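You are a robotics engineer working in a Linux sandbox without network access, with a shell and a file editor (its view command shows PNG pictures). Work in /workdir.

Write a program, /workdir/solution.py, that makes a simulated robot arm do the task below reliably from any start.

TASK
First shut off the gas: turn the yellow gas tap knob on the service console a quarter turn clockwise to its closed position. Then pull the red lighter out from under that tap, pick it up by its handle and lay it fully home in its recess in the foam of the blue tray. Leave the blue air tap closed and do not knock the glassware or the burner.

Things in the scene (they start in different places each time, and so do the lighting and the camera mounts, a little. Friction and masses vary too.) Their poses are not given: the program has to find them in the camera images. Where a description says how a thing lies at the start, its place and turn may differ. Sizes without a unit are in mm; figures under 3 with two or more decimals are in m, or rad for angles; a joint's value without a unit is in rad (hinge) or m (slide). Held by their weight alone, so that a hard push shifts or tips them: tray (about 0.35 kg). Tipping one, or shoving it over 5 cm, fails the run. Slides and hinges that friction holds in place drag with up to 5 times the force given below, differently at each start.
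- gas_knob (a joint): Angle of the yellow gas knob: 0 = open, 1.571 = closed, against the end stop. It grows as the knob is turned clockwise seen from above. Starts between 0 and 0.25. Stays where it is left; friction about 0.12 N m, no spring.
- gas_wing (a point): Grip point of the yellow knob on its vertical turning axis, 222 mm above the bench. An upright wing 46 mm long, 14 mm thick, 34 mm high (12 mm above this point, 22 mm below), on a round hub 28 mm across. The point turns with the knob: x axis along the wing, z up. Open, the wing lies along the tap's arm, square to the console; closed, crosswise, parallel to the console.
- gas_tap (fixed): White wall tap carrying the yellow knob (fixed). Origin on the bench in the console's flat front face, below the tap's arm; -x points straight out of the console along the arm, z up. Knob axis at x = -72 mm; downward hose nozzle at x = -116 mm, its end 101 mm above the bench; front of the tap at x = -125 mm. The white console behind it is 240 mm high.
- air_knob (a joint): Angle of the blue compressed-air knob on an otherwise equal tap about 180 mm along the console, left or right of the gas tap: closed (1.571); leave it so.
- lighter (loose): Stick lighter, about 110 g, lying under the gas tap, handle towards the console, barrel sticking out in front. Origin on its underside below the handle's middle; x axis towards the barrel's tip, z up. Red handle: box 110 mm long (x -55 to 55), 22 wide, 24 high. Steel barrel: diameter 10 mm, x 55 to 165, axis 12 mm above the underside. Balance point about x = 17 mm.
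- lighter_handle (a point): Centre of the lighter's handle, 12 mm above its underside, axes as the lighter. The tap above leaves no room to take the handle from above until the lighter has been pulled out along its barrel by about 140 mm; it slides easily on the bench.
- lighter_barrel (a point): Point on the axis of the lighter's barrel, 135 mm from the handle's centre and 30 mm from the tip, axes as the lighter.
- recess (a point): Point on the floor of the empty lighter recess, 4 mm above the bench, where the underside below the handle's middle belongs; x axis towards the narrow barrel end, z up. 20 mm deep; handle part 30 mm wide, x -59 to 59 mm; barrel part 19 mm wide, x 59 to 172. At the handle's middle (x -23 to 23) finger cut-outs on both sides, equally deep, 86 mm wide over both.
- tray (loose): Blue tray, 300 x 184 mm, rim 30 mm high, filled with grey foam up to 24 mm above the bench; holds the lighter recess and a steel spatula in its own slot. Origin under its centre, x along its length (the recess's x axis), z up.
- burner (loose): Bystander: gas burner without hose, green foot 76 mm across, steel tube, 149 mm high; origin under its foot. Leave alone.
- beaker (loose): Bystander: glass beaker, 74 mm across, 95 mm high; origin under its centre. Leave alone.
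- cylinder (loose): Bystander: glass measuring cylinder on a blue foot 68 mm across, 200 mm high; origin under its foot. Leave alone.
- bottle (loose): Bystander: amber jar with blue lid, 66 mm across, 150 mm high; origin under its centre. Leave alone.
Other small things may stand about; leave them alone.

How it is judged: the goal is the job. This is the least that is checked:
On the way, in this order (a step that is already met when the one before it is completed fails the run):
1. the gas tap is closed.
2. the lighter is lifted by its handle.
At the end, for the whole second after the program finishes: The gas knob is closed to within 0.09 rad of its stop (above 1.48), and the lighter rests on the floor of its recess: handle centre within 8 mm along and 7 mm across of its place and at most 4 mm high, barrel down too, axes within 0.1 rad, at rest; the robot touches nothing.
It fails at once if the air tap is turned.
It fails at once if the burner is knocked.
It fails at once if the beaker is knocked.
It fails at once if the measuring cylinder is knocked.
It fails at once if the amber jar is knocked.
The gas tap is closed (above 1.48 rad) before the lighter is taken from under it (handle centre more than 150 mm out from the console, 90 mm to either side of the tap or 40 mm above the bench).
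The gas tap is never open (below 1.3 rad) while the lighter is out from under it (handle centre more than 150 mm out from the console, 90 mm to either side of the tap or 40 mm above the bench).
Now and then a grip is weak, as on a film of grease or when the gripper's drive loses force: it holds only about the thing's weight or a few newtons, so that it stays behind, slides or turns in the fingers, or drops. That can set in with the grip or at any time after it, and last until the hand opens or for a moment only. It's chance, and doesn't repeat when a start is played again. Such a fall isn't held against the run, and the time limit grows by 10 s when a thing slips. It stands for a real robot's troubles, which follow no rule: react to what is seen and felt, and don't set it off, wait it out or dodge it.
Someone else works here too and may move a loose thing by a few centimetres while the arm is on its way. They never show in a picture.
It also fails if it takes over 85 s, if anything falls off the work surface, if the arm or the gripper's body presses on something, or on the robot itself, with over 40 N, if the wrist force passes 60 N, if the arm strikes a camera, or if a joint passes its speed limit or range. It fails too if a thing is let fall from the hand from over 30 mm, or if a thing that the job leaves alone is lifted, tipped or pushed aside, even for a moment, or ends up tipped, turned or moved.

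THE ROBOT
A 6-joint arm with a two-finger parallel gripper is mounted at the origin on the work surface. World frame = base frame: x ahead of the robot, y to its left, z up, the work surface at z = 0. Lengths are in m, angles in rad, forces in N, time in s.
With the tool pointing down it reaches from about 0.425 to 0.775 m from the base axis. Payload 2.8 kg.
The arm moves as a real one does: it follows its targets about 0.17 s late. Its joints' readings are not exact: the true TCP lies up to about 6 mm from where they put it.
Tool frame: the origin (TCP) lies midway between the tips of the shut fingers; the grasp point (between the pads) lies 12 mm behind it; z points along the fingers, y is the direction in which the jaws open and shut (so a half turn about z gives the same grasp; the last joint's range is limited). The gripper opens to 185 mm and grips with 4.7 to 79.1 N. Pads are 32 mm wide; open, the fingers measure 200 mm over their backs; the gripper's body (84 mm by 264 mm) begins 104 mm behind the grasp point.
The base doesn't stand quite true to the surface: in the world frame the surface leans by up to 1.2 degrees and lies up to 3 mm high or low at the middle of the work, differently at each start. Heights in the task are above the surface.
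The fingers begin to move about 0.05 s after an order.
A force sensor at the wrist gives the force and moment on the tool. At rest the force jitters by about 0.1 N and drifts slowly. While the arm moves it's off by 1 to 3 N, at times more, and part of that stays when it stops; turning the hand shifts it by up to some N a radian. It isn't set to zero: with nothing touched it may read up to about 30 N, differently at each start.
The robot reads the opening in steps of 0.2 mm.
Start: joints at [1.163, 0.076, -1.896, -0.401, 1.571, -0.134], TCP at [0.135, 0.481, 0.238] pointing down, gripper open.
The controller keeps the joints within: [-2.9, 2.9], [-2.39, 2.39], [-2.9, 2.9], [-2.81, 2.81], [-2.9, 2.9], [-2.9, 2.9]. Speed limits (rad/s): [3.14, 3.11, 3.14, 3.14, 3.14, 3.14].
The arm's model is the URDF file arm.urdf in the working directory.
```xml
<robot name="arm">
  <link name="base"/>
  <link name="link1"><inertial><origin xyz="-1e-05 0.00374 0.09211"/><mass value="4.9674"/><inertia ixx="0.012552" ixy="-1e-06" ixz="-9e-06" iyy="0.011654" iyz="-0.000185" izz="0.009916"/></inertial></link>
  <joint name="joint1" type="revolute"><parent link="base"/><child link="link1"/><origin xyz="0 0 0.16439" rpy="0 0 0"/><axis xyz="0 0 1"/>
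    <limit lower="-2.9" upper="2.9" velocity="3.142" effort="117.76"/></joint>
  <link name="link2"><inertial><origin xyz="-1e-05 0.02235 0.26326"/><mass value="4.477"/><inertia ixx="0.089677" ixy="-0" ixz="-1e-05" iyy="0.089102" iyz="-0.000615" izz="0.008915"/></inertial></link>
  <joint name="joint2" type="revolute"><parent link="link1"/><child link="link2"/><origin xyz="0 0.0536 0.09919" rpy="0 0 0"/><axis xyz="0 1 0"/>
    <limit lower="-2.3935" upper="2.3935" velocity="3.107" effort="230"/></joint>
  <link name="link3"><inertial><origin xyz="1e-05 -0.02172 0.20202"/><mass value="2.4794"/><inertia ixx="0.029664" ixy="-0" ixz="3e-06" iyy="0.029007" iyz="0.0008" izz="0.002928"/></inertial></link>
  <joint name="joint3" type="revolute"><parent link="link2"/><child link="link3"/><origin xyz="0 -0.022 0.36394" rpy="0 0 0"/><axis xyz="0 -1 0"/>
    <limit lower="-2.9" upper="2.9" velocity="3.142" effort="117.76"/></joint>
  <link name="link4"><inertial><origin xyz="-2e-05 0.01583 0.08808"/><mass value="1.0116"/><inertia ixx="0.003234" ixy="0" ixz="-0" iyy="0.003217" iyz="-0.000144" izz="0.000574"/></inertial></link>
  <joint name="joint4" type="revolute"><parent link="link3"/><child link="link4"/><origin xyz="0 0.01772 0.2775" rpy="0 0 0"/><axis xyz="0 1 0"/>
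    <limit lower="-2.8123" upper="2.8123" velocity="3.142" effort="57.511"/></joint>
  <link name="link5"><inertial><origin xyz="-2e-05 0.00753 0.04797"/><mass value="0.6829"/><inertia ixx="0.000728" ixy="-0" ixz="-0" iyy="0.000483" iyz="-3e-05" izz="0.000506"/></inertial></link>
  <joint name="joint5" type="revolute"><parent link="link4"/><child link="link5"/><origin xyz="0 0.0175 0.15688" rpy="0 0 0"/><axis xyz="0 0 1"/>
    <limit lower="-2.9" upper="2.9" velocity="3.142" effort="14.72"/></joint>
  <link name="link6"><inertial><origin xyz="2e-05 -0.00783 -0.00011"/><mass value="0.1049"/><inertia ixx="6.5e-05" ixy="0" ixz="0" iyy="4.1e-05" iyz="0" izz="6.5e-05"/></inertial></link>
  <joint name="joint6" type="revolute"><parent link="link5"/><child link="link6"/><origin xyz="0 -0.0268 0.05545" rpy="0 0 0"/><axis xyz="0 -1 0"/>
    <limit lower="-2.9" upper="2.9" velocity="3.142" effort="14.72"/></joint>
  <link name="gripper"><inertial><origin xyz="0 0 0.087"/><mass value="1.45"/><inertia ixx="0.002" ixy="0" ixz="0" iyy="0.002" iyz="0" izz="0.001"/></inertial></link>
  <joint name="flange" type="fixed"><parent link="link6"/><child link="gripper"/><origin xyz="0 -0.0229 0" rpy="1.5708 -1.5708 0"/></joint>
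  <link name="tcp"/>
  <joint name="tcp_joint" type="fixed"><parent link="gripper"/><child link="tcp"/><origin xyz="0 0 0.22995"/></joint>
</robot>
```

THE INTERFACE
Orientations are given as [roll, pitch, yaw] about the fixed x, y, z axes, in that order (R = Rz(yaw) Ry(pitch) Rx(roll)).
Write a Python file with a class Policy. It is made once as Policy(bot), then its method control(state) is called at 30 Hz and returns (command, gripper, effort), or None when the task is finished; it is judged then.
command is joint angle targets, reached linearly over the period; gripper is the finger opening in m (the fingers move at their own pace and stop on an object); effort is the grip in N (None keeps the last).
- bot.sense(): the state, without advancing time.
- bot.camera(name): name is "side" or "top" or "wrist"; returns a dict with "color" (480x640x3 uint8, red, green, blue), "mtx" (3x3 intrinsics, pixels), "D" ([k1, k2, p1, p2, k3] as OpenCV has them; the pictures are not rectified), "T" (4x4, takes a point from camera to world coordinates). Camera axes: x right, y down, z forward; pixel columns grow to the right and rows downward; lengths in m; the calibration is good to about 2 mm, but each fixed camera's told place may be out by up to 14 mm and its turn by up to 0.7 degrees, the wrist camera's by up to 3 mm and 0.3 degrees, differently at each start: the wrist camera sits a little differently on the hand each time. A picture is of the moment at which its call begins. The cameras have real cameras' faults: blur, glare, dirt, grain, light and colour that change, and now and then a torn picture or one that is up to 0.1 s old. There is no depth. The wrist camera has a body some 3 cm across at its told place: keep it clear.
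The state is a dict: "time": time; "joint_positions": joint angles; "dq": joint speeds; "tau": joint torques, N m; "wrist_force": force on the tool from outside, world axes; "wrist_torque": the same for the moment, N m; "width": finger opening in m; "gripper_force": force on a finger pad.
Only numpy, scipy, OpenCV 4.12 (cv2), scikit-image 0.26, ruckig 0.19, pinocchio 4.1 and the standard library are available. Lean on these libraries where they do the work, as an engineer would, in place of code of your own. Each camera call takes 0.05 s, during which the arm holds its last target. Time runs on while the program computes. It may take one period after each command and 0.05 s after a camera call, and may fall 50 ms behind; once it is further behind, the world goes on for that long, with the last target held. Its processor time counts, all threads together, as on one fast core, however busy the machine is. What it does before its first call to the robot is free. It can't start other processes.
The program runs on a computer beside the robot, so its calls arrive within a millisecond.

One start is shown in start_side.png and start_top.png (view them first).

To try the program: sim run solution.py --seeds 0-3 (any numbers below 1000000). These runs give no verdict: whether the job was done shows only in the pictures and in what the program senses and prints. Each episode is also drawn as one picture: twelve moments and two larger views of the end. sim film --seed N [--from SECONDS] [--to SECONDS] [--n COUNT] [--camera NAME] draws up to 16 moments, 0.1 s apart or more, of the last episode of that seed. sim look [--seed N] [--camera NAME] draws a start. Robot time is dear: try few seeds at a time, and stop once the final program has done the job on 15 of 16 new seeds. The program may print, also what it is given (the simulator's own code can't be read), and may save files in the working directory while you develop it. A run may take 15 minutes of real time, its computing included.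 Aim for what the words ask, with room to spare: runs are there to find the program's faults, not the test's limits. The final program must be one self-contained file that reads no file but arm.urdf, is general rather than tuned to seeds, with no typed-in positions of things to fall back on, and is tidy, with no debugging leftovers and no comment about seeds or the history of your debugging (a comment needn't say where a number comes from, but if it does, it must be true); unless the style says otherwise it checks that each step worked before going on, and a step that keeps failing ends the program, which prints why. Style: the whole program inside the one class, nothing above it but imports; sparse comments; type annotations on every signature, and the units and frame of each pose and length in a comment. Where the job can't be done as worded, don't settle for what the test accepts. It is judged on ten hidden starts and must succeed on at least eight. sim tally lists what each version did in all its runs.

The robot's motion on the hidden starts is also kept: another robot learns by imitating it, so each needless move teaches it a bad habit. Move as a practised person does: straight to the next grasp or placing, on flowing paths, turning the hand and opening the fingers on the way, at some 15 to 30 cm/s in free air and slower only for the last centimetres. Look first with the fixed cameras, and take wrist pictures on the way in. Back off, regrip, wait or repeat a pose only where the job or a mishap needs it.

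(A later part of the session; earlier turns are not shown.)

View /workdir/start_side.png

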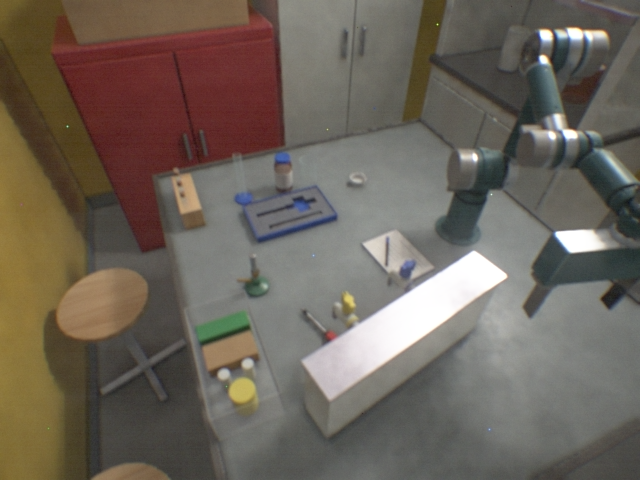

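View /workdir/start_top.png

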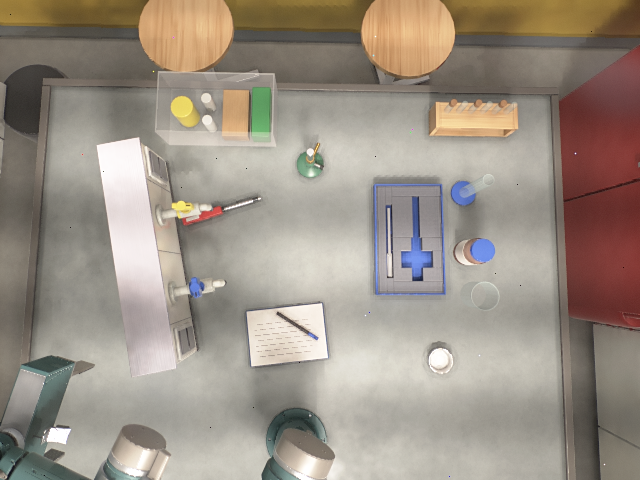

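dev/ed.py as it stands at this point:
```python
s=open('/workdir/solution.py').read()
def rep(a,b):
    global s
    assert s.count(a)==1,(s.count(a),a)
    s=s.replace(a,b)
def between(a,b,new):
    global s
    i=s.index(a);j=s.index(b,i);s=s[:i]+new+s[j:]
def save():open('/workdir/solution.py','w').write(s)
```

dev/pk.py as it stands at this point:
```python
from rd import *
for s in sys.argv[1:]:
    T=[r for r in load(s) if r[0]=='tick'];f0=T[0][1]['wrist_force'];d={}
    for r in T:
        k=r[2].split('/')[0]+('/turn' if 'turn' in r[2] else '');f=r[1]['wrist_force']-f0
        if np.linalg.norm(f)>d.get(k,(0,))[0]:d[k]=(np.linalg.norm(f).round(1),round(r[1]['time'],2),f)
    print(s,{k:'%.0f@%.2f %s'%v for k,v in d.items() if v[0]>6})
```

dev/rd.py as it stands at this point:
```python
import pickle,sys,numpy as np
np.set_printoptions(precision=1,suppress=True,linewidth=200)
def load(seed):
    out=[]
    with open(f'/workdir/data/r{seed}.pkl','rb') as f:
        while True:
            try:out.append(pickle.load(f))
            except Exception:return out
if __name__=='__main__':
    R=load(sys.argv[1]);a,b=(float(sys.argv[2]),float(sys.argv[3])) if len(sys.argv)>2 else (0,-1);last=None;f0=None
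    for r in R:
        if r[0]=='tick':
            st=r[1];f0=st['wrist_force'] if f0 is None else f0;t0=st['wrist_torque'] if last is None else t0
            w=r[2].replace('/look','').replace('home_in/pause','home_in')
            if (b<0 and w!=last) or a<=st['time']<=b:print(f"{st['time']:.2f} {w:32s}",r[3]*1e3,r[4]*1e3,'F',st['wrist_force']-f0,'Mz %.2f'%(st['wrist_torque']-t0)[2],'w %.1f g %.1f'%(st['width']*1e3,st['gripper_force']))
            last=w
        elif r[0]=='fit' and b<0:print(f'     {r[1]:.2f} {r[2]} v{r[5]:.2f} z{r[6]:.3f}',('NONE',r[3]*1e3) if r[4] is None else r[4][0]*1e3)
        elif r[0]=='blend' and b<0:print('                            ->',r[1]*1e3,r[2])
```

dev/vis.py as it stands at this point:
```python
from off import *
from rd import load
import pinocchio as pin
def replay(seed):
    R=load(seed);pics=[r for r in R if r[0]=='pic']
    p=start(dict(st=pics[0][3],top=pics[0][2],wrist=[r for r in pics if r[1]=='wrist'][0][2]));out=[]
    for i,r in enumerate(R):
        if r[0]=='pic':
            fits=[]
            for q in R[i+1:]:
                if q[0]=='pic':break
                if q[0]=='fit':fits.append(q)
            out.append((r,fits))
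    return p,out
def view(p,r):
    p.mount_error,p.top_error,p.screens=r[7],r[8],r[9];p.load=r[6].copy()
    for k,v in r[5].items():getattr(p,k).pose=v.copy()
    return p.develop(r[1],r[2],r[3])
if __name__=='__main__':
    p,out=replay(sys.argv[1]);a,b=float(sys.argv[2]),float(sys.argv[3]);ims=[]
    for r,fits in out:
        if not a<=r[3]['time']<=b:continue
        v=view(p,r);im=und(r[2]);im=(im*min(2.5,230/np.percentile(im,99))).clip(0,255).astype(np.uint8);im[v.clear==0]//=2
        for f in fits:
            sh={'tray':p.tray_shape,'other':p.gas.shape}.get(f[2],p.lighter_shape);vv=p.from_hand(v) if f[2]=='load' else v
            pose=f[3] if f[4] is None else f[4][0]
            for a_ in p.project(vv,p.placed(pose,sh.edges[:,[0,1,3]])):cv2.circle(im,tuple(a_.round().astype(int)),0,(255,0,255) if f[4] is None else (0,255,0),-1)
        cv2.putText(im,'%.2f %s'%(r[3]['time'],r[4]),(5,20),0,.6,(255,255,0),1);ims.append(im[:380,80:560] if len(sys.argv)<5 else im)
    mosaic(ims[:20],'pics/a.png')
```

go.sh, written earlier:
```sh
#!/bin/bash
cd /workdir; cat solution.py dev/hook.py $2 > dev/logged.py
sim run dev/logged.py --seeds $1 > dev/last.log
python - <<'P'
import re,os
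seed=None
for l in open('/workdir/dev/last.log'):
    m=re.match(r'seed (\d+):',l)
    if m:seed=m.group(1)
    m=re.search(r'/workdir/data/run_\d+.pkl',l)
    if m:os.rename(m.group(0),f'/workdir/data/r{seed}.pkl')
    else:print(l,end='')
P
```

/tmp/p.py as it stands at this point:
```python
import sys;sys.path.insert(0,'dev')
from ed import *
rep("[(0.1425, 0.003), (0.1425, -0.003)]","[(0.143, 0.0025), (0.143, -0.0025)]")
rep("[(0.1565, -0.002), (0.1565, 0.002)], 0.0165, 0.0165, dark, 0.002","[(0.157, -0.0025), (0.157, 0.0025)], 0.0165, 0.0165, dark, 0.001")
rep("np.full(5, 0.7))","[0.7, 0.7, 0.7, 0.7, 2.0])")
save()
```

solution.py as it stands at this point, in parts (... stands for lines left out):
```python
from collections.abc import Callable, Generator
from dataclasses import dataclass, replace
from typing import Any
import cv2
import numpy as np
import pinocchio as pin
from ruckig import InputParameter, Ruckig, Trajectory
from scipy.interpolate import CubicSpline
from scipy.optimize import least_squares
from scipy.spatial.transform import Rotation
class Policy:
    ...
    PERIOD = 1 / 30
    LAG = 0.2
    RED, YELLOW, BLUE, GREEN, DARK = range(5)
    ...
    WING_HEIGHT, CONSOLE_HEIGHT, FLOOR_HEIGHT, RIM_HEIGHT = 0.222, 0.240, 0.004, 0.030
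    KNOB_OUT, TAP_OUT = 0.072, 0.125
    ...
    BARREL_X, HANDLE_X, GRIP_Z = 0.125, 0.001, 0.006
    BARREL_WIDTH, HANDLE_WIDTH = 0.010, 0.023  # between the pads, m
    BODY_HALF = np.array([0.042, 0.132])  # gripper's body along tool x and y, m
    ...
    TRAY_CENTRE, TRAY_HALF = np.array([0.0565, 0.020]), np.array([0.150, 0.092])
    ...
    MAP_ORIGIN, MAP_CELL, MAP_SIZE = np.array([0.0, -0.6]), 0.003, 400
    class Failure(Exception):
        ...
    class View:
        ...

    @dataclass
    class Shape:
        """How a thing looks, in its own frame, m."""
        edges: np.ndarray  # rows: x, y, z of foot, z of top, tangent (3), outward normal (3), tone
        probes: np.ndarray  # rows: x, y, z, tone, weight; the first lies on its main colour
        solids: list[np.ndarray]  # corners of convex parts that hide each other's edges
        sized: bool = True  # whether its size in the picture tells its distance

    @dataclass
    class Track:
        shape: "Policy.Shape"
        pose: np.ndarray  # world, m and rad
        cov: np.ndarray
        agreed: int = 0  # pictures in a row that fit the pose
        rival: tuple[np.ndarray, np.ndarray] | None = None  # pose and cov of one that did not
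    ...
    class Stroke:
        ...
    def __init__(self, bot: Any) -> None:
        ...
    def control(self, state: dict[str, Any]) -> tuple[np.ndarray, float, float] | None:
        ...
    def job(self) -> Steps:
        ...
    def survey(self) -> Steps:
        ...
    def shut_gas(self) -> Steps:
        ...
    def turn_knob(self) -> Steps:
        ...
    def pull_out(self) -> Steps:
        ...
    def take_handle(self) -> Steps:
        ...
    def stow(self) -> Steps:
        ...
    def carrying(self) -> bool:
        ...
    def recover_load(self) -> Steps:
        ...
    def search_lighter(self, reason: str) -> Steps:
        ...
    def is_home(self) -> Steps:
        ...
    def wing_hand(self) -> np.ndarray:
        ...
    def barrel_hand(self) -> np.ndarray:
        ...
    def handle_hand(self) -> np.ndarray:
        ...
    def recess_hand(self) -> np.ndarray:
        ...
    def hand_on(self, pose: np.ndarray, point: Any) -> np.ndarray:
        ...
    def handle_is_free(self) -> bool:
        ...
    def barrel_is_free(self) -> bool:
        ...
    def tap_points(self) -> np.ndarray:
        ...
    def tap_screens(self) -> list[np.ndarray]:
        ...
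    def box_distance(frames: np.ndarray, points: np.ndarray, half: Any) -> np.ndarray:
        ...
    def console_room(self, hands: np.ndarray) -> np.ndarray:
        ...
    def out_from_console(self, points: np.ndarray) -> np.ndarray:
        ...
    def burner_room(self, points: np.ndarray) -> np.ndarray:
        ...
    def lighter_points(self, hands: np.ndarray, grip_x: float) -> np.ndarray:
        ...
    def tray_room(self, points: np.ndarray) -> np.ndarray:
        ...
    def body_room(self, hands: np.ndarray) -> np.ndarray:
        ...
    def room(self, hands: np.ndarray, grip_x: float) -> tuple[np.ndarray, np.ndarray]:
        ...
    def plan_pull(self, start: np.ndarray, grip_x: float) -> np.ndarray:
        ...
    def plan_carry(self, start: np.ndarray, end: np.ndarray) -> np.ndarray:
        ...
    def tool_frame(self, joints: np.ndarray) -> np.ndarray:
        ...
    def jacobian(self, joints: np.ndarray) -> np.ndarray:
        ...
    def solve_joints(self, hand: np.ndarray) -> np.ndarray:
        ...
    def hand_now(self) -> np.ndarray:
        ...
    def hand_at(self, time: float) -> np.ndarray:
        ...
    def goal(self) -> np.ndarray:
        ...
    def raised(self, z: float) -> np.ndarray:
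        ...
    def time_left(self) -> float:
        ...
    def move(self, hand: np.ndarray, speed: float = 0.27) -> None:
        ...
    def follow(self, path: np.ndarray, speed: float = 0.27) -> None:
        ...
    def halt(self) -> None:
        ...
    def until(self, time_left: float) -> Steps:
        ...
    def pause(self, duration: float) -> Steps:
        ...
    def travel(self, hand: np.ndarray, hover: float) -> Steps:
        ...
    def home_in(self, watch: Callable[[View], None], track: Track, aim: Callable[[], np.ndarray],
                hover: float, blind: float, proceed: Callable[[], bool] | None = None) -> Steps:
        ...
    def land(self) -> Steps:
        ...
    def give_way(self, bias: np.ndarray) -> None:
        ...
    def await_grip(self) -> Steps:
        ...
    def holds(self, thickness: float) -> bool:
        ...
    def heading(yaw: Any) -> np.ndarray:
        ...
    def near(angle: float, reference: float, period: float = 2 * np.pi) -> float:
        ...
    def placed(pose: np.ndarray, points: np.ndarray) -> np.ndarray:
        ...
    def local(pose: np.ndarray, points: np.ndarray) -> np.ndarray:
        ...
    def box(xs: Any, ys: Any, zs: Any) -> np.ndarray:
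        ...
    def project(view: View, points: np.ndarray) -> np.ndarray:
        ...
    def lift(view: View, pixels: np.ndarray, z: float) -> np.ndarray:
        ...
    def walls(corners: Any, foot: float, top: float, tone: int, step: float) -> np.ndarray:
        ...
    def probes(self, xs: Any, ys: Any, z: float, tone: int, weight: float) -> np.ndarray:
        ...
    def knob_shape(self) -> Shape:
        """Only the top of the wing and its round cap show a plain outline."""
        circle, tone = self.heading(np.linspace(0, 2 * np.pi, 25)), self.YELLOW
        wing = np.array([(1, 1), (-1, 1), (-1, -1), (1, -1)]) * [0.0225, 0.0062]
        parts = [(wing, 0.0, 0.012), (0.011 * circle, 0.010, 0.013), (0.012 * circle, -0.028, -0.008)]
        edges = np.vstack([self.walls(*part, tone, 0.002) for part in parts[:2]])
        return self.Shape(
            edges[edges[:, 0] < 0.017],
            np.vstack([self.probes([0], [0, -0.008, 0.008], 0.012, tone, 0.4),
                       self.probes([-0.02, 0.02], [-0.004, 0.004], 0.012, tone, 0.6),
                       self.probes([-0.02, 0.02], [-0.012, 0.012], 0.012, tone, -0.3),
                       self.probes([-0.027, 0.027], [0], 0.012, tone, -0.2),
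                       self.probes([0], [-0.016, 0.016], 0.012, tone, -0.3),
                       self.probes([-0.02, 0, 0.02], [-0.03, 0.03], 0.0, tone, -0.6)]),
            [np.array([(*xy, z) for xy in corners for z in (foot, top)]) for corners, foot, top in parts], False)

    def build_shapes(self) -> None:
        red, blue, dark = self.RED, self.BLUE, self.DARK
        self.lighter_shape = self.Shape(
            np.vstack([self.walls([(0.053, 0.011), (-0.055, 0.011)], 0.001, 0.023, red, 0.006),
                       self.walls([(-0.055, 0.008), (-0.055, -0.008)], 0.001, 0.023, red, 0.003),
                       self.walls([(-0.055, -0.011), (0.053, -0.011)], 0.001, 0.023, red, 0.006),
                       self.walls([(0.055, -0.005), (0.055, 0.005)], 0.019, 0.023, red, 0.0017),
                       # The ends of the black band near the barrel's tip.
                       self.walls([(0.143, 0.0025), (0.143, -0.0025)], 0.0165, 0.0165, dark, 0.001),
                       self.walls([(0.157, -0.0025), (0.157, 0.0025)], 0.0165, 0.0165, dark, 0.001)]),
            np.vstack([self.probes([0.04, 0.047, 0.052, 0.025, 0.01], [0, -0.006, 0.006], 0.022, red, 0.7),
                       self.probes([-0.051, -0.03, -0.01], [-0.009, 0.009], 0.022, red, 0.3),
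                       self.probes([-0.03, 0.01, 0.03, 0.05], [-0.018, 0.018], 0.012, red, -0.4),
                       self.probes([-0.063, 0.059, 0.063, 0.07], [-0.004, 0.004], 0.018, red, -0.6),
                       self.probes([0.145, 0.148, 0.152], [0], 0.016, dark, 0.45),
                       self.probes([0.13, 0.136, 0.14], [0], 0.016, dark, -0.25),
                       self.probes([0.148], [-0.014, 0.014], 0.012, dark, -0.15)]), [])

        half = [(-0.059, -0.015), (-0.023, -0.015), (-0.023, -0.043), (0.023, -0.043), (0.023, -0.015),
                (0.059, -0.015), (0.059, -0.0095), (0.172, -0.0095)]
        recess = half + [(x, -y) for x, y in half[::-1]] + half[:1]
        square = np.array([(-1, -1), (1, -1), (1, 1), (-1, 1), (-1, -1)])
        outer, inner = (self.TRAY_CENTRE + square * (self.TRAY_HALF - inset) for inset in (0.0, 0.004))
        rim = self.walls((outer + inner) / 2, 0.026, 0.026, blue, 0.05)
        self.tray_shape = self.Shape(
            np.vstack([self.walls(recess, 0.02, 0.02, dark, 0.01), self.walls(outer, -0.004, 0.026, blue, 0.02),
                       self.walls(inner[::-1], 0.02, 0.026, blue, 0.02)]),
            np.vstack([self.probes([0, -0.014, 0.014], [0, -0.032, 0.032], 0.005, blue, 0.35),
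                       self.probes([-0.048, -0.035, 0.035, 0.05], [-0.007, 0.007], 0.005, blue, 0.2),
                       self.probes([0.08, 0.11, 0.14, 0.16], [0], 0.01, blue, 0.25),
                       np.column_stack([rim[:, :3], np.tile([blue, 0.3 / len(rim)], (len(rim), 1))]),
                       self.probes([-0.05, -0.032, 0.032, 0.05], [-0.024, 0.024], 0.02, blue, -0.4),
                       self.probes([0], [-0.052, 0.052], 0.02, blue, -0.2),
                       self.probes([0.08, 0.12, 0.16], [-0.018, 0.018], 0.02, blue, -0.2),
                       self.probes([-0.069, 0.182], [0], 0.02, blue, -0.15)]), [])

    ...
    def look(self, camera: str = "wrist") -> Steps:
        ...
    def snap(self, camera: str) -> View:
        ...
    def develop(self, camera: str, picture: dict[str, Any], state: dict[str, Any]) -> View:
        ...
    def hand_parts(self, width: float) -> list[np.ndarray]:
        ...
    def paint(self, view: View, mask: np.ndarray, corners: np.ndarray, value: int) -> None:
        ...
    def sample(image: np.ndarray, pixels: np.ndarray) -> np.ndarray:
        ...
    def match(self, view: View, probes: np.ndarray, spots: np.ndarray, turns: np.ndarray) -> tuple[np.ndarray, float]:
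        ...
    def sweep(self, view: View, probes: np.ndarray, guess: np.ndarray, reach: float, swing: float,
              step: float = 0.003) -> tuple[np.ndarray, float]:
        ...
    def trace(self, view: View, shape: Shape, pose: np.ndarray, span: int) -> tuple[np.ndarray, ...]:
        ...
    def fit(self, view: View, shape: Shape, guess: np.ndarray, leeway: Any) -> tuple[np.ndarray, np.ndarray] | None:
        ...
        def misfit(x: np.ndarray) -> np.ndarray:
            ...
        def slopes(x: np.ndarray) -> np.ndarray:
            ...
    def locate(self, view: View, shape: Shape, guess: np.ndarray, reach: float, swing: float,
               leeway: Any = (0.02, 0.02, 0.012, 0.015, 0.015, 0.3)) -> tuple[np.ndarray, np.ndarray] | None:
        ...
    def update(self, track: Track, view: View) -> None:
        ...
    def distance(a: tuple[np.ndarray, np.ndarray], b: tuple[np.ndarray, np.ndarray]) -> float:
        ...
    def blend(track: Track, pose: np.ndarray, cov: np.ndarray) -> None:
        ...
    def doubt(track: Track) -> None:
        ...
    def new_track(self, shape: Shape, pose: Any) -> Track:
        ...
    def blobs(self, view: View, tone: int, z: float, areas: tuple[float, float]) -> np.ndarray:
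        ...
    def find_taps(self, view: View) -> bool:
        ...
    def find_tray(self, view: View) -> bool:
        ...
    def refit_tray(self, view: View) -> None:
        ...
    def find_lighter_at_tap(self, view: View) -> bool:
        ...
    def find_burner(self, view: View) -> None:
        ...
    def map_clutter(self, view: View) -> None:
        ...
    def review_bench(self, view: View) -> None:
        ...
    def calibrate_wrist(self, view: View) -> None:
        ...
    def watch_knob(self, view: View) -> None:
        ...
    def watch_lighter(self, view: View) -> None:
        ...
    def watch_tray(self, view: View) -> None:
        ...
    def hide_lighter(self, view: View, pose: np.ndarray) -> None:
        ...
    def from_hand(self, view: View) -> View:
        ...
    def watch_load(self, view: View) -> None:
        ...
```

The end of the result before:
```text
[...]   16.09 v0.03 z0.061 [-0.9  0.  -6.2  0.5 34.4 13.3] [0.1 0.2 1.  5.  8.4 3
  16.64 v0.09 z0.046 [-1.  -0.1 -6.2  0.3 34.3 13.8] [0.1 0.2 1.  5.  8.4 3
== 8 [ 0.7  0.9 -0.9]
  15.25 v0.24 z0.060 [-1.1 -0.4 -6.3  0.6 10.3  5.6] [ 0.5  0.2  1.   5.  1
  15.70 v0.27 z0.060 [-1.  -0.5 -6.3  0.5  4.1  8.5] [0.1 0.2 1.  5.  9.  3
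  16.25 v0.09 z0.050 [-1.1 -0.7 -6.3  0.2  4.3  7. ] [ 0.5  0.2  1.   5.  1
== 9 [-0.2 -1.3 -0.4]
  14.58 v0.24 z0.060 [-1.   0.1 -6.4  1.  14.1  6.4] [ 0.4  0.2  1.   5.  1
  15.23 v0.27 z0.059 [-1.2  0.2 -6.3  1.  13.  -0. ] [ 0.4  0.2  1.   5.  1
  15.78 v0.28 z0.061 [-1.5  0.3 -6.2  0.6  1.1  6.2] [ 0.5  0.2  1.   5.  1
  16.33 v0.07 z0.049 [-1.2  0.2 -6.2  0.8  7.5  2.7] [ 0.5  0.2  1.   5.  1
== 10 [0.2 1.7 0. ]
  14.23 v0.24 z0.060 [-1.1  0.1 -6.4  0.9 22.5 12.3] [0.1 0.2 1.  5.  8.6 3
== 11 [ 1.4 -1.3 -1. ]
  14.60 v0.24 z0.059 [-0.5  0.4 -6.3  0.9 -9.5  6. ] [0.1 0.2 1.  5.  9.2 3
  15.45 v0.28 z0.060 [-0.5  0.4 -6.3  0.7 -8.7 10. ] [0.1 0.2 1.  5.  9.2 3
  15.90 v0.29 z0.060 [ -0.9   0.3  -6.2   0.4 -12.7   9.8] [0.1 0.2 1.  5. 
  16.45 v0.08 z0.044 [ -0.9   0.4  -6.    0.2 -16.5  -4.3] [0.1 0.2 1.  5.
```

```bash
cd /workdir; cat > /tmp/p.py <<'E'
import sys;sys.path.insert(0,'dev')
from ed import *
rep("[0.7, 0.7, 0.7, 0.7, 2.0])","np.full(5, shape.bleed))")
rep("tells its distance\n","tells its distance\n        bleed: float = 0.7  # how far blur and glare tend to shift its edges, pixels\n")
rep("dark, -0.15)]), [])","dark, -0.15)]), [], bleed=1.5)")
rep("for corners, foot, top in parts], False)","for corners, foot, top in parts], sized=False)")
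save()
E
python /tmp/p.py; dev/go.sh 12-17; python dev/pk.py 12 13 14 15 16 17
```

```text
seed 12: ran (18.77 s)
  peaks (forces smoothed over 0.04 s; joint_speed as a share of its limit): {'wrist_N': 19.71, 'joint_speed': 0.49}
  printed:
    Done: the gas is off and the lighter is home.
seed 13: ran (18.95 s)
  peaks (forces smoothed over 0.04 s; joint_speed as a share of its limit): {'wrist_N': 6.26, 'joint_speed': 0.38}; upsets: ['tray was moved 32 mm at 14.7 s']
  printed:
    Done: the gas is off and the lighter is home.
seed 14: ran (20.2 s, 0.07 s of it while the program computed)
  peaks (forces smoothed over 0.04 s; joint_speed as a share of its limit): {'wrist_N': 30.19, 'joint_speed': 0.55}
  printed:
    Done: the gas is off and the lighter is home.
seed 15: ran (18.36 s, 0.07 s of it while the program computed)
  peaks (forces smoothed over 0.04 s; joint_speed as a share of its limit): {'wrist_N': 23.11, 'joint_speed': 0.53}
  printed:
    Done: the gas is off and the lighter is home.
seed 16: stopped at 21.23 s: the force at the wrist passed 60 N (21.23 s, 0.17 s of it while the program computed)
  peaks (forces smoothed over 0.04 s; joint_speed as a share of its limit): {'wrist_N': 80.14, 'joint_speed': 0.58}
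  printed:
    The handle is not where the pull should have left it; looking for it again.
    The handle is not where the pull should have left it; looking for it again.
seed 17: ran (18.49 s, 0.06 s of it while the program computed)
  peaks (forces smoothed over 0.04 s; joint_speed as a share of its limit): {'wrist_N': 33.23, 'joint_speed': 0.55}
  printed:
    Done: the gas is off and the lighter is home.
6 run
12 {'shut_gas': '14@5.45 [  8.7 -11.4  -0.6]', 'shut_gas/turn': '20@3.38 [-18.5  -1.9   7.8]', 'pull_out': '26@8.70 [-13.1  -5.7  21.6]'}
13 {'shut_gas/turn': '8@5.15 [7.4 0.8 1. ]'}
14 {'shut_gas': '9@7.12 [ 5.9 -6.3  3.5]', 'shut_gas/turn': '30@5.75 [ 26.6   4.3 -14.3]'}
15 {'shut_gas': '12@5.92 [ 9.4 -6.4  1.4]', 'shut_gas/turn': '20@4.19 [-13.1  -6.6  13.8]', 'pull_out': '33@9.39 [-17.9  -3.6  27.1]'}
16 {'shut_gas': '11@5.67 [ 0.2 -7.2  7.7]', 'shut_gas/turn': '27@5.17 [-11.4 -15.7  18.9]', 'pull_out': '21@21.20 [-5.7 -3.7 20.1]'}
17 {'shut_gas/turn': '34@3.88 [-23.8  -7.   22.5]'}
```

```bash
cd /workdir; python dev/rd.py 16 | cut -c1-150 | awk '$1+0>6 || /->/' | tail -n +8; for s in 12 15; do python dev/rd.py $s | cut -c1-170 | awk '($1+0>6 && $1+0<13) '; done; python dev/vis.py 16 10.5 15
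```

View /workdir/pics/a.png

```text
7.37 pull_out/home_in                 [  342.6   291.8   212.4 -1755.9] [  350.7   313.2   254.9 -1501.9] F [0.1 1.3 2.6] Mz -0.25 w 49.9 g 0.0
     7.40 lighter v0.16 z0.251 [  375.3   403.1    -9.7    -0.2     0.5 -1855. ]
                            -> [  374.7   402.8    -5.9    -0.1     0.6 -1850.6] 1
     7.58 lighter v0.23 z0.217 [  372.8   408.     -5.5     5.     10.9 -1802.5]
                            -> [  373.2   406.2    -5.6     1.1     2.5 -1814.2] 2
     7.77 lighter v0.28 z0.167 [  373.7   407.9    -8.3     1.2     2.6 -1807.8]
                            -> [  373.2   406.9    -6.1     1.2     2.5 -1810.1] 3
     7.95 lighter v0.27 z0.112 [  374.2   407.7    -6.9     0.9     1.6 -1814.5]
                            -> [  373.6   407.1    -6.5     1.3     2.3 -1812. ] 4
     8.13 lighter v0.18 z0.067 [  374.5   407.6    -6.3     1.4     1.9 -1828.2]
                            -> [  373.9   407.2    -6.5     1.3     2.1 -1815.1] 5
8.28 pull_out/land                    [  343.7   285.8    24.6 -1813.7] [  344.3   286.6    45.5 -1813.6] F [-1.   1.   0.1] Mz -0.29 w 49.9 g 0.0
8.95 pull_out                         [  343.6   285.9    -0.8 -1815.1] [  344.    286.5     0.6 -1814.1] F [ 0.1  1.7 -0.1] Mz -0.28 w 35.0 g 0.0
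     8.98 tray v0.00 z0.000 [ 375.1 -231.6    4.    -0.    -0.   317.4]
8.98 pull_out/await_grip              [  343.6   285.9    -0.8 -1815.1] [  344.    286.5     0.4 -1814.1] F [ 0.2  1.5 -0.1] Mz -0.27 w 35.0 g 0.0
9.23 pull_out                         [  343.6   285.9    -0.8 -1815.2] [  343.5   287.     -0.  -1814.5] F [-4.6  1.7  7.4] Mz -0.31 w 9.6 g 15.8
10.53 pull_out/pause                   [  244.2   202.7     0.2 -2415.1] [  298.3   231.6     4.4 -2365.3] F [ 0.4  1.3 -1.2] Mz -0.34 w 9.6 g 15.0
10.63 take_handle/travel/until         [  244.2   202.7     0.3 -2415.1] [  300.2   232.3     5.7 -2366.5] F [0.3 1.4 0.2] Mz -0.35 w 13.7 g 0.0
11.40 take_handle/home_in              [  307.    258.5    39.5 -2415.1] [  268.1   221.2    38.7 -2354. ] F [-0.9  1.6 -1.8] Mz -0.33 w 55.0 g 0.0
     11.43 lighter v0.19 z0.038 ('NONE', array([  396.3,   314.2,    -6.5,     1.3,     2.1, -2365.1]))
     11.62 lighter v0.22 z0.039 [  388.7   316.5    10.1     4.8     1.6 -2364.5]
     11.80 lighter v0.10 z0.040 [  390.7   319.9     1.1     2.2    -2.5 -2313.7]
                            -> [  391.8   320.6    -1.8     1.3     0.6 -2313.1] 1
11.80 take_handle/search_lighter/pause [  336.9   285.1    39.5 -2415.1] [  328.9   275.1    40.1 -2310.4] F [ 1.3  2.6 -0.4] Mz -0.32 w 55.0 g 0.0
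12.05 take_handle/search_lighter/until [  336.9   285.1    39.5 -2415.1] [  336.1   283.     39.5 -2303.2] F [-0.1  2.   0.1] Mz -0.32 w 55.0 g 0.0
12.92 take_handle/search_lighter       [  336.9   285.1   120.  -2415.1] [  337.2   285.3   117.5 -2299.8] F [-0.1  2.3  0.1] Mz -0.34 w 55.0 g 0.0
     12.95 lighter v0.01 z0.118 [  389.5   318.5    -3.7     7.3    16.6 -2298.2]
12.95 pull_out/home_in                 [  336.8   284.9   119.8 -2414.7] [  336.9   285.1   117.8 -2299.8] F [ 0.1  1.6 -0.2] Mz -0.32 w 55.0 g 0.0
     13.10 lighter v0.00 z0.118 [  389.5   318.6    -3.8     8.8    19.9 -2299.1]
                            -> [  389.5   318.6    -3.8     7.9    17.8 -2299.2] 1
     13.28 lighter v0.02 z0.119 [  389.5   318.5    -3.5     9.2    20.4 -2298.3]
                            -> [  389.5   318.5    -3.6     8.2    18.5 -2298.8] 2
     13.47 lighter v0.20 z0.106 [  389.9   318.9    -3.9     9.7    21.6 -2296.4]
                            -> [  389.6   318.6    -3.8     8.6    19.2 -2297.9] 3
     13.65 lighter v0.19 z0.077 [  390.5   319.5    -3.7     8.     17.4 -2304.2]
                            -> [  389.8   318.7    -3.9     8.6    18.8 -2299.6] 4
     13.83 lighter v0.08 z0.059 [  390.7   318.8    -5.9     8.     18.2 -2318.7]
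                            -> [  389.9   318.7    -4.4     8.8    18.9 -2303.1] 5
13.98 pull_out/land                    [  306.3   225.5    24.9 -2301.6] [  308.4   228.7    45.2 -2298.2] F [-0.3  1.8 -0.7] Mz -0.32 w 49.9 g 0.0
14.65 pull_out                         [  306.2   225.7    -0.7 -2303.1] [  306.9   227.5     0.7 -2299.7] F [-0.7  3.4  3.8] Mz -0.33 w 35.0 g 1.7
     14.68 tray v0.00 z0.001 [ 375.1 -231.6    4.    -0.1   -0.   317.6]
14.68 pull_out/await_grip              [  306.2   225.7    -0.7 -2303.1] [  306.9   227.5     0.7 -2299.9] F [-3.6  4.9  5.8] Mz -0.34 w 35.0 g 3.0
14.93 pull_out                         [  306.2   225.7    -0.7 -2303.1] [  307.5   226.8     0.7 -2302. ] F [-0.9  2.7  7.7] Mz -0.36 w 9.7 g 15.9
15.77 pull_out/pause                   [  257.5   202.2     0.3 -2303.1] [  290.8   218.3     3.5 -2303.4] F [ 0.2  1.5 -1.3] Mz -0.35 w 9.6 g 15.0
15.87 take_handle/travel/until         [  257.5   202.2     0.3 -2303.1] [  292.6   219.2     4.9 -2303.2] F [0.2 2.5 0.4] Mz -0.33 w 13.7 g 0.0
16.63 take_handle/home_in              [  313.6   264.7    41.6 -2303.1] [  275.9   221.7    39.7 -2307.9] F [0.1 1.1 0. ] Mz -0.32 w 55.0 g 0.0
     16.67 lighter v0.22 z0.040 [  383.    305.9    -5.2    13.2    18.9 -2429.9]
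     16.85 lighter v0.23 z0.042 [  375.4   310.1    11.3     9.8    15.9 -2298. ]
     17.03 lighter v0.10 z0.042 [  376.8   308.8    -4.7    10.6    18.8 -2274.5]
                            -> [  376.7   308.8    -4.5     9.     18.9 -2274.5] 1
17.03 take_handle/search_lighter/pause [  340.3   294.4    41.6 -2303.1] [  333.5   284.6    42.  -2294.6] F [ 1.   2.8 -0.1] Mz -0.32 w 55.0 g 0.0
17.28 take_handle/search_lighter/until [  340.3   294.4    41.7 -2303.1] [  339.3   292.4    41.5 -2288.3] F [ 0.3  1.5 -0.1] Mz -0.32 w 55.0 g 0.0
18.12 take_handle/search_lighter       [  340.3   294.4   120.  -2303.1] [  340.7   294.6   117.2 -2285.9] F [0.2 1.5 0.7] Mz -0.32 w 55.0 g 0.0
     18.15 lighter v0.01 z0.118 [  375.9   309.1    -2.7     8.1    17.7 -2272.2]
18.15 pull_out/home_in                 [  340.2   294.2   119.8 -2303. ] [  340.4   294.5   117.8 -2285.9] F [0.5 1.2 0.6] Mz -0.32 w 55.0 g 0.0
     18.28 lighter v0.00 z0.118 [  376.    309.1    -2.8    11.     23.3 -2273.3]
                            -> [  376.    309.1    -2.8     9.3    19.8 -2273.5] 1
     18.47 lighter v0.02 z0.119 [  376.1   309.2    -3.     11.     22.7 -2273.9]
                            -> [  376.1   309.2    -2.9     9.8    20.5 -2273.7] 2
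     18.65 lighter v0.21 z0.106 [  376.2   309.3    -2.8     9.3    18.1 -2271.5]
                            -> [  376.1   309.2    -2.9     9.7    20.  -2272.7] 3
     18.83 lighter v0.23 z0.080 [  377.2   310.1    -3.9     9.8    19.4 -2273.3]
                            -> [  376.3   309.2    -3.2     9.9    19.9 -2272.8] 4
     19.02 lighter v0.08 z0.070 [  377.9   310.3    -3.4     9.2    18.9 -2294. ]
                            -> [  376.7   309.6    -3.1    10.     19.  -2277.4] 5
     19.20 lighter v0.08 z0.059 [  378.    310.2    -2.7     9.9    18.8 -2298.6]
                            -> [  377.    309.9    -2.9    10.     18.5 -2281.1] 6
19.35 pull_out/land                    [  295.4   214.8    26.1 -2279.5] [  297.5   217.2    45.7 -2272.5] F [0.  1.4 0.4] Mz -0.32 w 49.9 g 0.0
20.02 pull_out                         [  295.4   215.1     0.8 -2281.1] [  296.3   216.6     2.  -2278.3] F [ 0.5  2.  -0.2] Mz -0.32 w 35.0 g 0.0
     20.05 tray v0.01 z0.002 [ 375.1 -231.6    4.    -0.1   -0.   317.4]
20.05 pull_out/await_grip              [  295.4   215.1     0.8 -2281.1] [  296.2   216.6     1.9 -2278.3] F [ 0.6  1.6 -0.1] Mz -0.32 w 35.0 g 0.0
20.30 pull_out                         [  295.4   215.1     0.8 -2281.2] [  295.8   215.9     1.4 -2279.5] F [0.5 2.  1.1] Mz -0.29 w 9.6 g 15.0
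6.82 pull_out/travel/until            [ 402.9  312.6  260.9 -928.1] [ 400.   335.5  261.1 -659.7] F [-0.5  1.   0.8] Mz 0.95 w 49.9 g 0.0
7.15 pull_out/home_in                 [  407.8   274.5   212.7 -1397.8] [  406.1   299.7   254.5 -1109.4] F [-1.7 -0.3  1.8] Mz 1.12 w 49.9 g 0.0
     7.18 lighter v0.16 z0.251 [  395.6   385.6   -12.7    -0.2     0.8 -1470.8]
     7.37 lighter v0.25 z0.217 [  395.9   386.1   -12.4    -0.1     1.  -1463.2]
     7.55 lighter v0.29 z0.166 [  396.8   386.4   -13.2     0.4     0.8 -1471.7]
     7.73 lighter v0.29 z0.109 [  396.7   386.6   -13.2     0.1     0.2 -1468.8]
     7.92 lighter v0.18 z0.062 [  397.    388.5   -21.4     1.2     0.5 -1479.2]
8.07 pull_out/land                    [  409.1   261.9    19.8 -1470.5] [  410.    262.8    40.8 -1467.4] F [-0.7  0.7 -1.1] Mz 1.16 w 49.9 g 0.0
8.67 pull_out/land/pause              [  409.5   262.8    -1.2 -1470.9] [  409.5   262.8    -4.2 -1470.9] F [-3.1 -0.9  9.1] Mz 1.10 w 35.0 g 4.9
8.87 pull_out                         [  409.5   262.8    -1.2 -1470.9] [  409.    262.5    -3.7 -1471.4] F [ 0.3  0.4 -0. ] Mz 1.17 w 35.0 g 0.0
     8.90 tray v0.01 z-0.003 [ 492.6 -284.2    4.    -0.1    0.   112. ]
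8.90 pull_out/await_grip              [  409.5   262.8    -1.2 -1470.9] [  408.8   262.4    -3.5 -1471.4] F [0.  0.1 0.3] Mz 1.17 w 35.0 g 0.0
9.15 pull_out                         [  409.5   262.7    -1.2 -1470.9] [  408.4   262.3    -2.2 -1471.4] F [ 0.5  0.4 -0.3] Mz 1.16 w 9.6 g 15.0
10.38 pull_out/pause                   [  423.2   132.     -0.2 -1470.9] [  423.3   132.9    -0.2 -1472.2] F [ 0.5  0.3 -0.3] Mz 1.15 w 9.6 g 15.0
10.48 take_handle/travel/until         [  423.2   132.     -0.2 -1470.9] [  423.4   132.5    -0.2 -1470.9] F [0.3 0.3 0.4] Mz 1.18 w 13.7 g 0.0
11.18 take_handle/home_in              [  415.7   206.9    34.1 -1470.9] [  420.5   152.3    33.3 -1475.6] F [ 1.3 -2.3 -0.9] Mz 1.17 w 55.0 g 0.0
     11.22 lighter v0.21 z0.034 [  412.4   256.     -9.1     1.      0.4 -1495. ]
     11.40 lighter v0.24 z0.036 [  411.3   255.     -9.4     1.2    -0.1 -1468.9]
     11.58 lighter v0.13 z0.037 [  410.9   254.2    -6.8     6.6    15.  -1466.7]
     11.77 lighter v0.07 z0.034 [  410.8   253.8    -5.9     7.3    15.7 -1465.3]
     11.95 lighter v0.07 z0.024 [  410.6   253.8    -5.6     7.6    15.3 -1468. ]
12.10 take_handle/land                 [  411.    253.4    -0.2 -1468.2] [  413.1   254.1    11.5 -1472.7] F [ 0.8 -0.2  0.6] Mz 1.16 w 55.0 g 0.0
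12.43 take_handle                      [  411.    253.3    -1.6 -1468.2] [  411.3   253.3    -1.1 -1469.1] F [0.1 0.2 0.1] Mz 1.16 w 45.1 g 0.0
     12.47 tray v0.00 z-0.001 [ 492.6 -284.2    4.    -0.1    0.   112.1]
12.47 take_handle/await_grip           [  411.    253.3    -1.6 -1468.2] [  411.4   253.3    -1.1 -1469.1] F [0.3 0.7 0.3] Mz 1.17 w 45.1 g 0.0
12.68 stow/until                       [  411.    253.3    -1.5 -1468.2] [  411.3   253.6    -1.1 -1468.3] F [0.4 0.4 0.5] Mz 1.17 w 21.9 g 25.0
6.03 shut_gas/until                   [414.7 237.1 218.1 155.9] [414.4 237.1 217.  158.3] F [-0.4  0.2 -0.9] Mz -0.12 w 19.1 g 0.0
6.39 pull_out/travel                  [414.7 237.1 254.9 155.7] [412.8 237.  225.7 157.6] F [ 0.6 -1.8 -0.6] Mz -0.11 w 49.9 g 0.0
7.33 pull_out/travel/until            [ 438.4  157.3  263.8 -861.8] [ 434.2  180.   265.9 -592.8] F [ 0.5 -1.6 -0.2] Mz -0.19 w 49.9 g 0.0
7.66 pull_out/home_in                 [  448.6   123.1   215.5 -1298. ] [  444.3   144.5   259.5 -1041.8] F [-1.5 -1.5  2.1] Mz -0.20 w 49.9 g 0.0
     7.69 lighter v0.15 z0.256 [  426.5   246.4   -29.1     0.      1.2 -1368.2]
     7.88 lighter v0.25 z0.221 [  421.    243.2    -6.5    -0.9     2.7 -1311.5]
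     8.06 lighter v0.27 z0.171 [  421.7   242.8    -5.4    -1.2     1.5 -1324.9]
     8.24 lighter v0.27 z0.117 [  421.5   242.4    -5.     -1.8     1.2 -1318.8]
     8.43 lighter v0.15 z0.075 [  422.7   242.4   -10.8    -0.8     1.7 -1342.3]
     8.61 lighter v0.08 z0.055 [  422.9   242.1    -7.1     0.1     2.2 -1338.2]
8.76 pull_out/land                    [  452.2   121.8    21.7 -1327.2] [  454.8   123.4    41.7 -1320.5] F [-0.5 -1.2  0.1] Mz -0.22 w 49.9 g 0.0
9.36 pull_out/land/pause              [  453.    122.4     1.6 -1326.7] [  453.    122.4    -1.4 -1326.7] F [-2.7 -0.8  8.7] Mz -0.17 w 35.0 g 4.9
9.56 pull_out                         [  453.    122.4     1.6 -1326.7] [  452.1   122.3    -1.  -1326.9] F [-0.5 -1.1  0. ] Mz -0.24 w 35.0 g 0.0
     9.59 tray v0.01 z-0.001 [ 485.  -169.9    4.    -0.     0.  -171.1]
9.59 pull_out/await_grip              [  453.    122.4     1.6 -1326.7] [  451.9   122.2    -0.7 -1326.9] F [-0.4 -1.1 -0.2] Mz -0.22 w 35.0 g 0.0
9.84 pull_out                         [  453.    122.4     1.6 -1326.7] [  451.4   122.2     0.5 -1326.9] F [-0.6 -0.9 -0.5] Mz -0.24 w 9.6 g 15.0
11.01 pull_out/pause                   [  496.7     9.6     2.6 -1176.7] [  497.1    10.6     4.2 -1180.7] F [-0.  -0.6 -1.2] Mz -0.23 w 9.6 g 15.0
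11.11 take_handle/travel/until         [  496.7     9.6     2.6 -1176.7] [  496.9    10.2     3.4 -1177.8] F [-0.4 -0.8  0.1] Mz -0.22 w 13.7 g 0.0
11.81 take_handle/home_in              [  467.9    79.1    37.  -1176.7] [  491.5    28.8    37.6 -1181.2] F [ 1.1 -3.1  1. ] Mz -0.21 w 55.0 g 0.0
     11.84 lighter v0.24 z0.037 [  450.5   124.5    -6.6    -1.2     1.4 -1187.8]
     12.03 lighter v0.24 z0.036 [  450.1   123.9    -8.2    -0.8     1.2 -1180.5]
     12.21 lighter v0.13 z0.037 [  449.6   123.3    -4.1     9.4    31.3 -1174.8]
     12.39 lighter v0.03 z0.037 [  449.4   123.     -3.6     9.5    31.5 -1174.2]
     12.57 lighter v0.08 z0.026 [  449.3   122.4    -5.3     8.1    26.3 -1175. ]
12.72 take_handle/land                 [  449.9   122.4     1.8 -1176.3] [  450.1   122.9    13.2 -1181.1] F [ 0.8 -0.5  0.3] Mz -0.23 w 55.0 g 0.0
```

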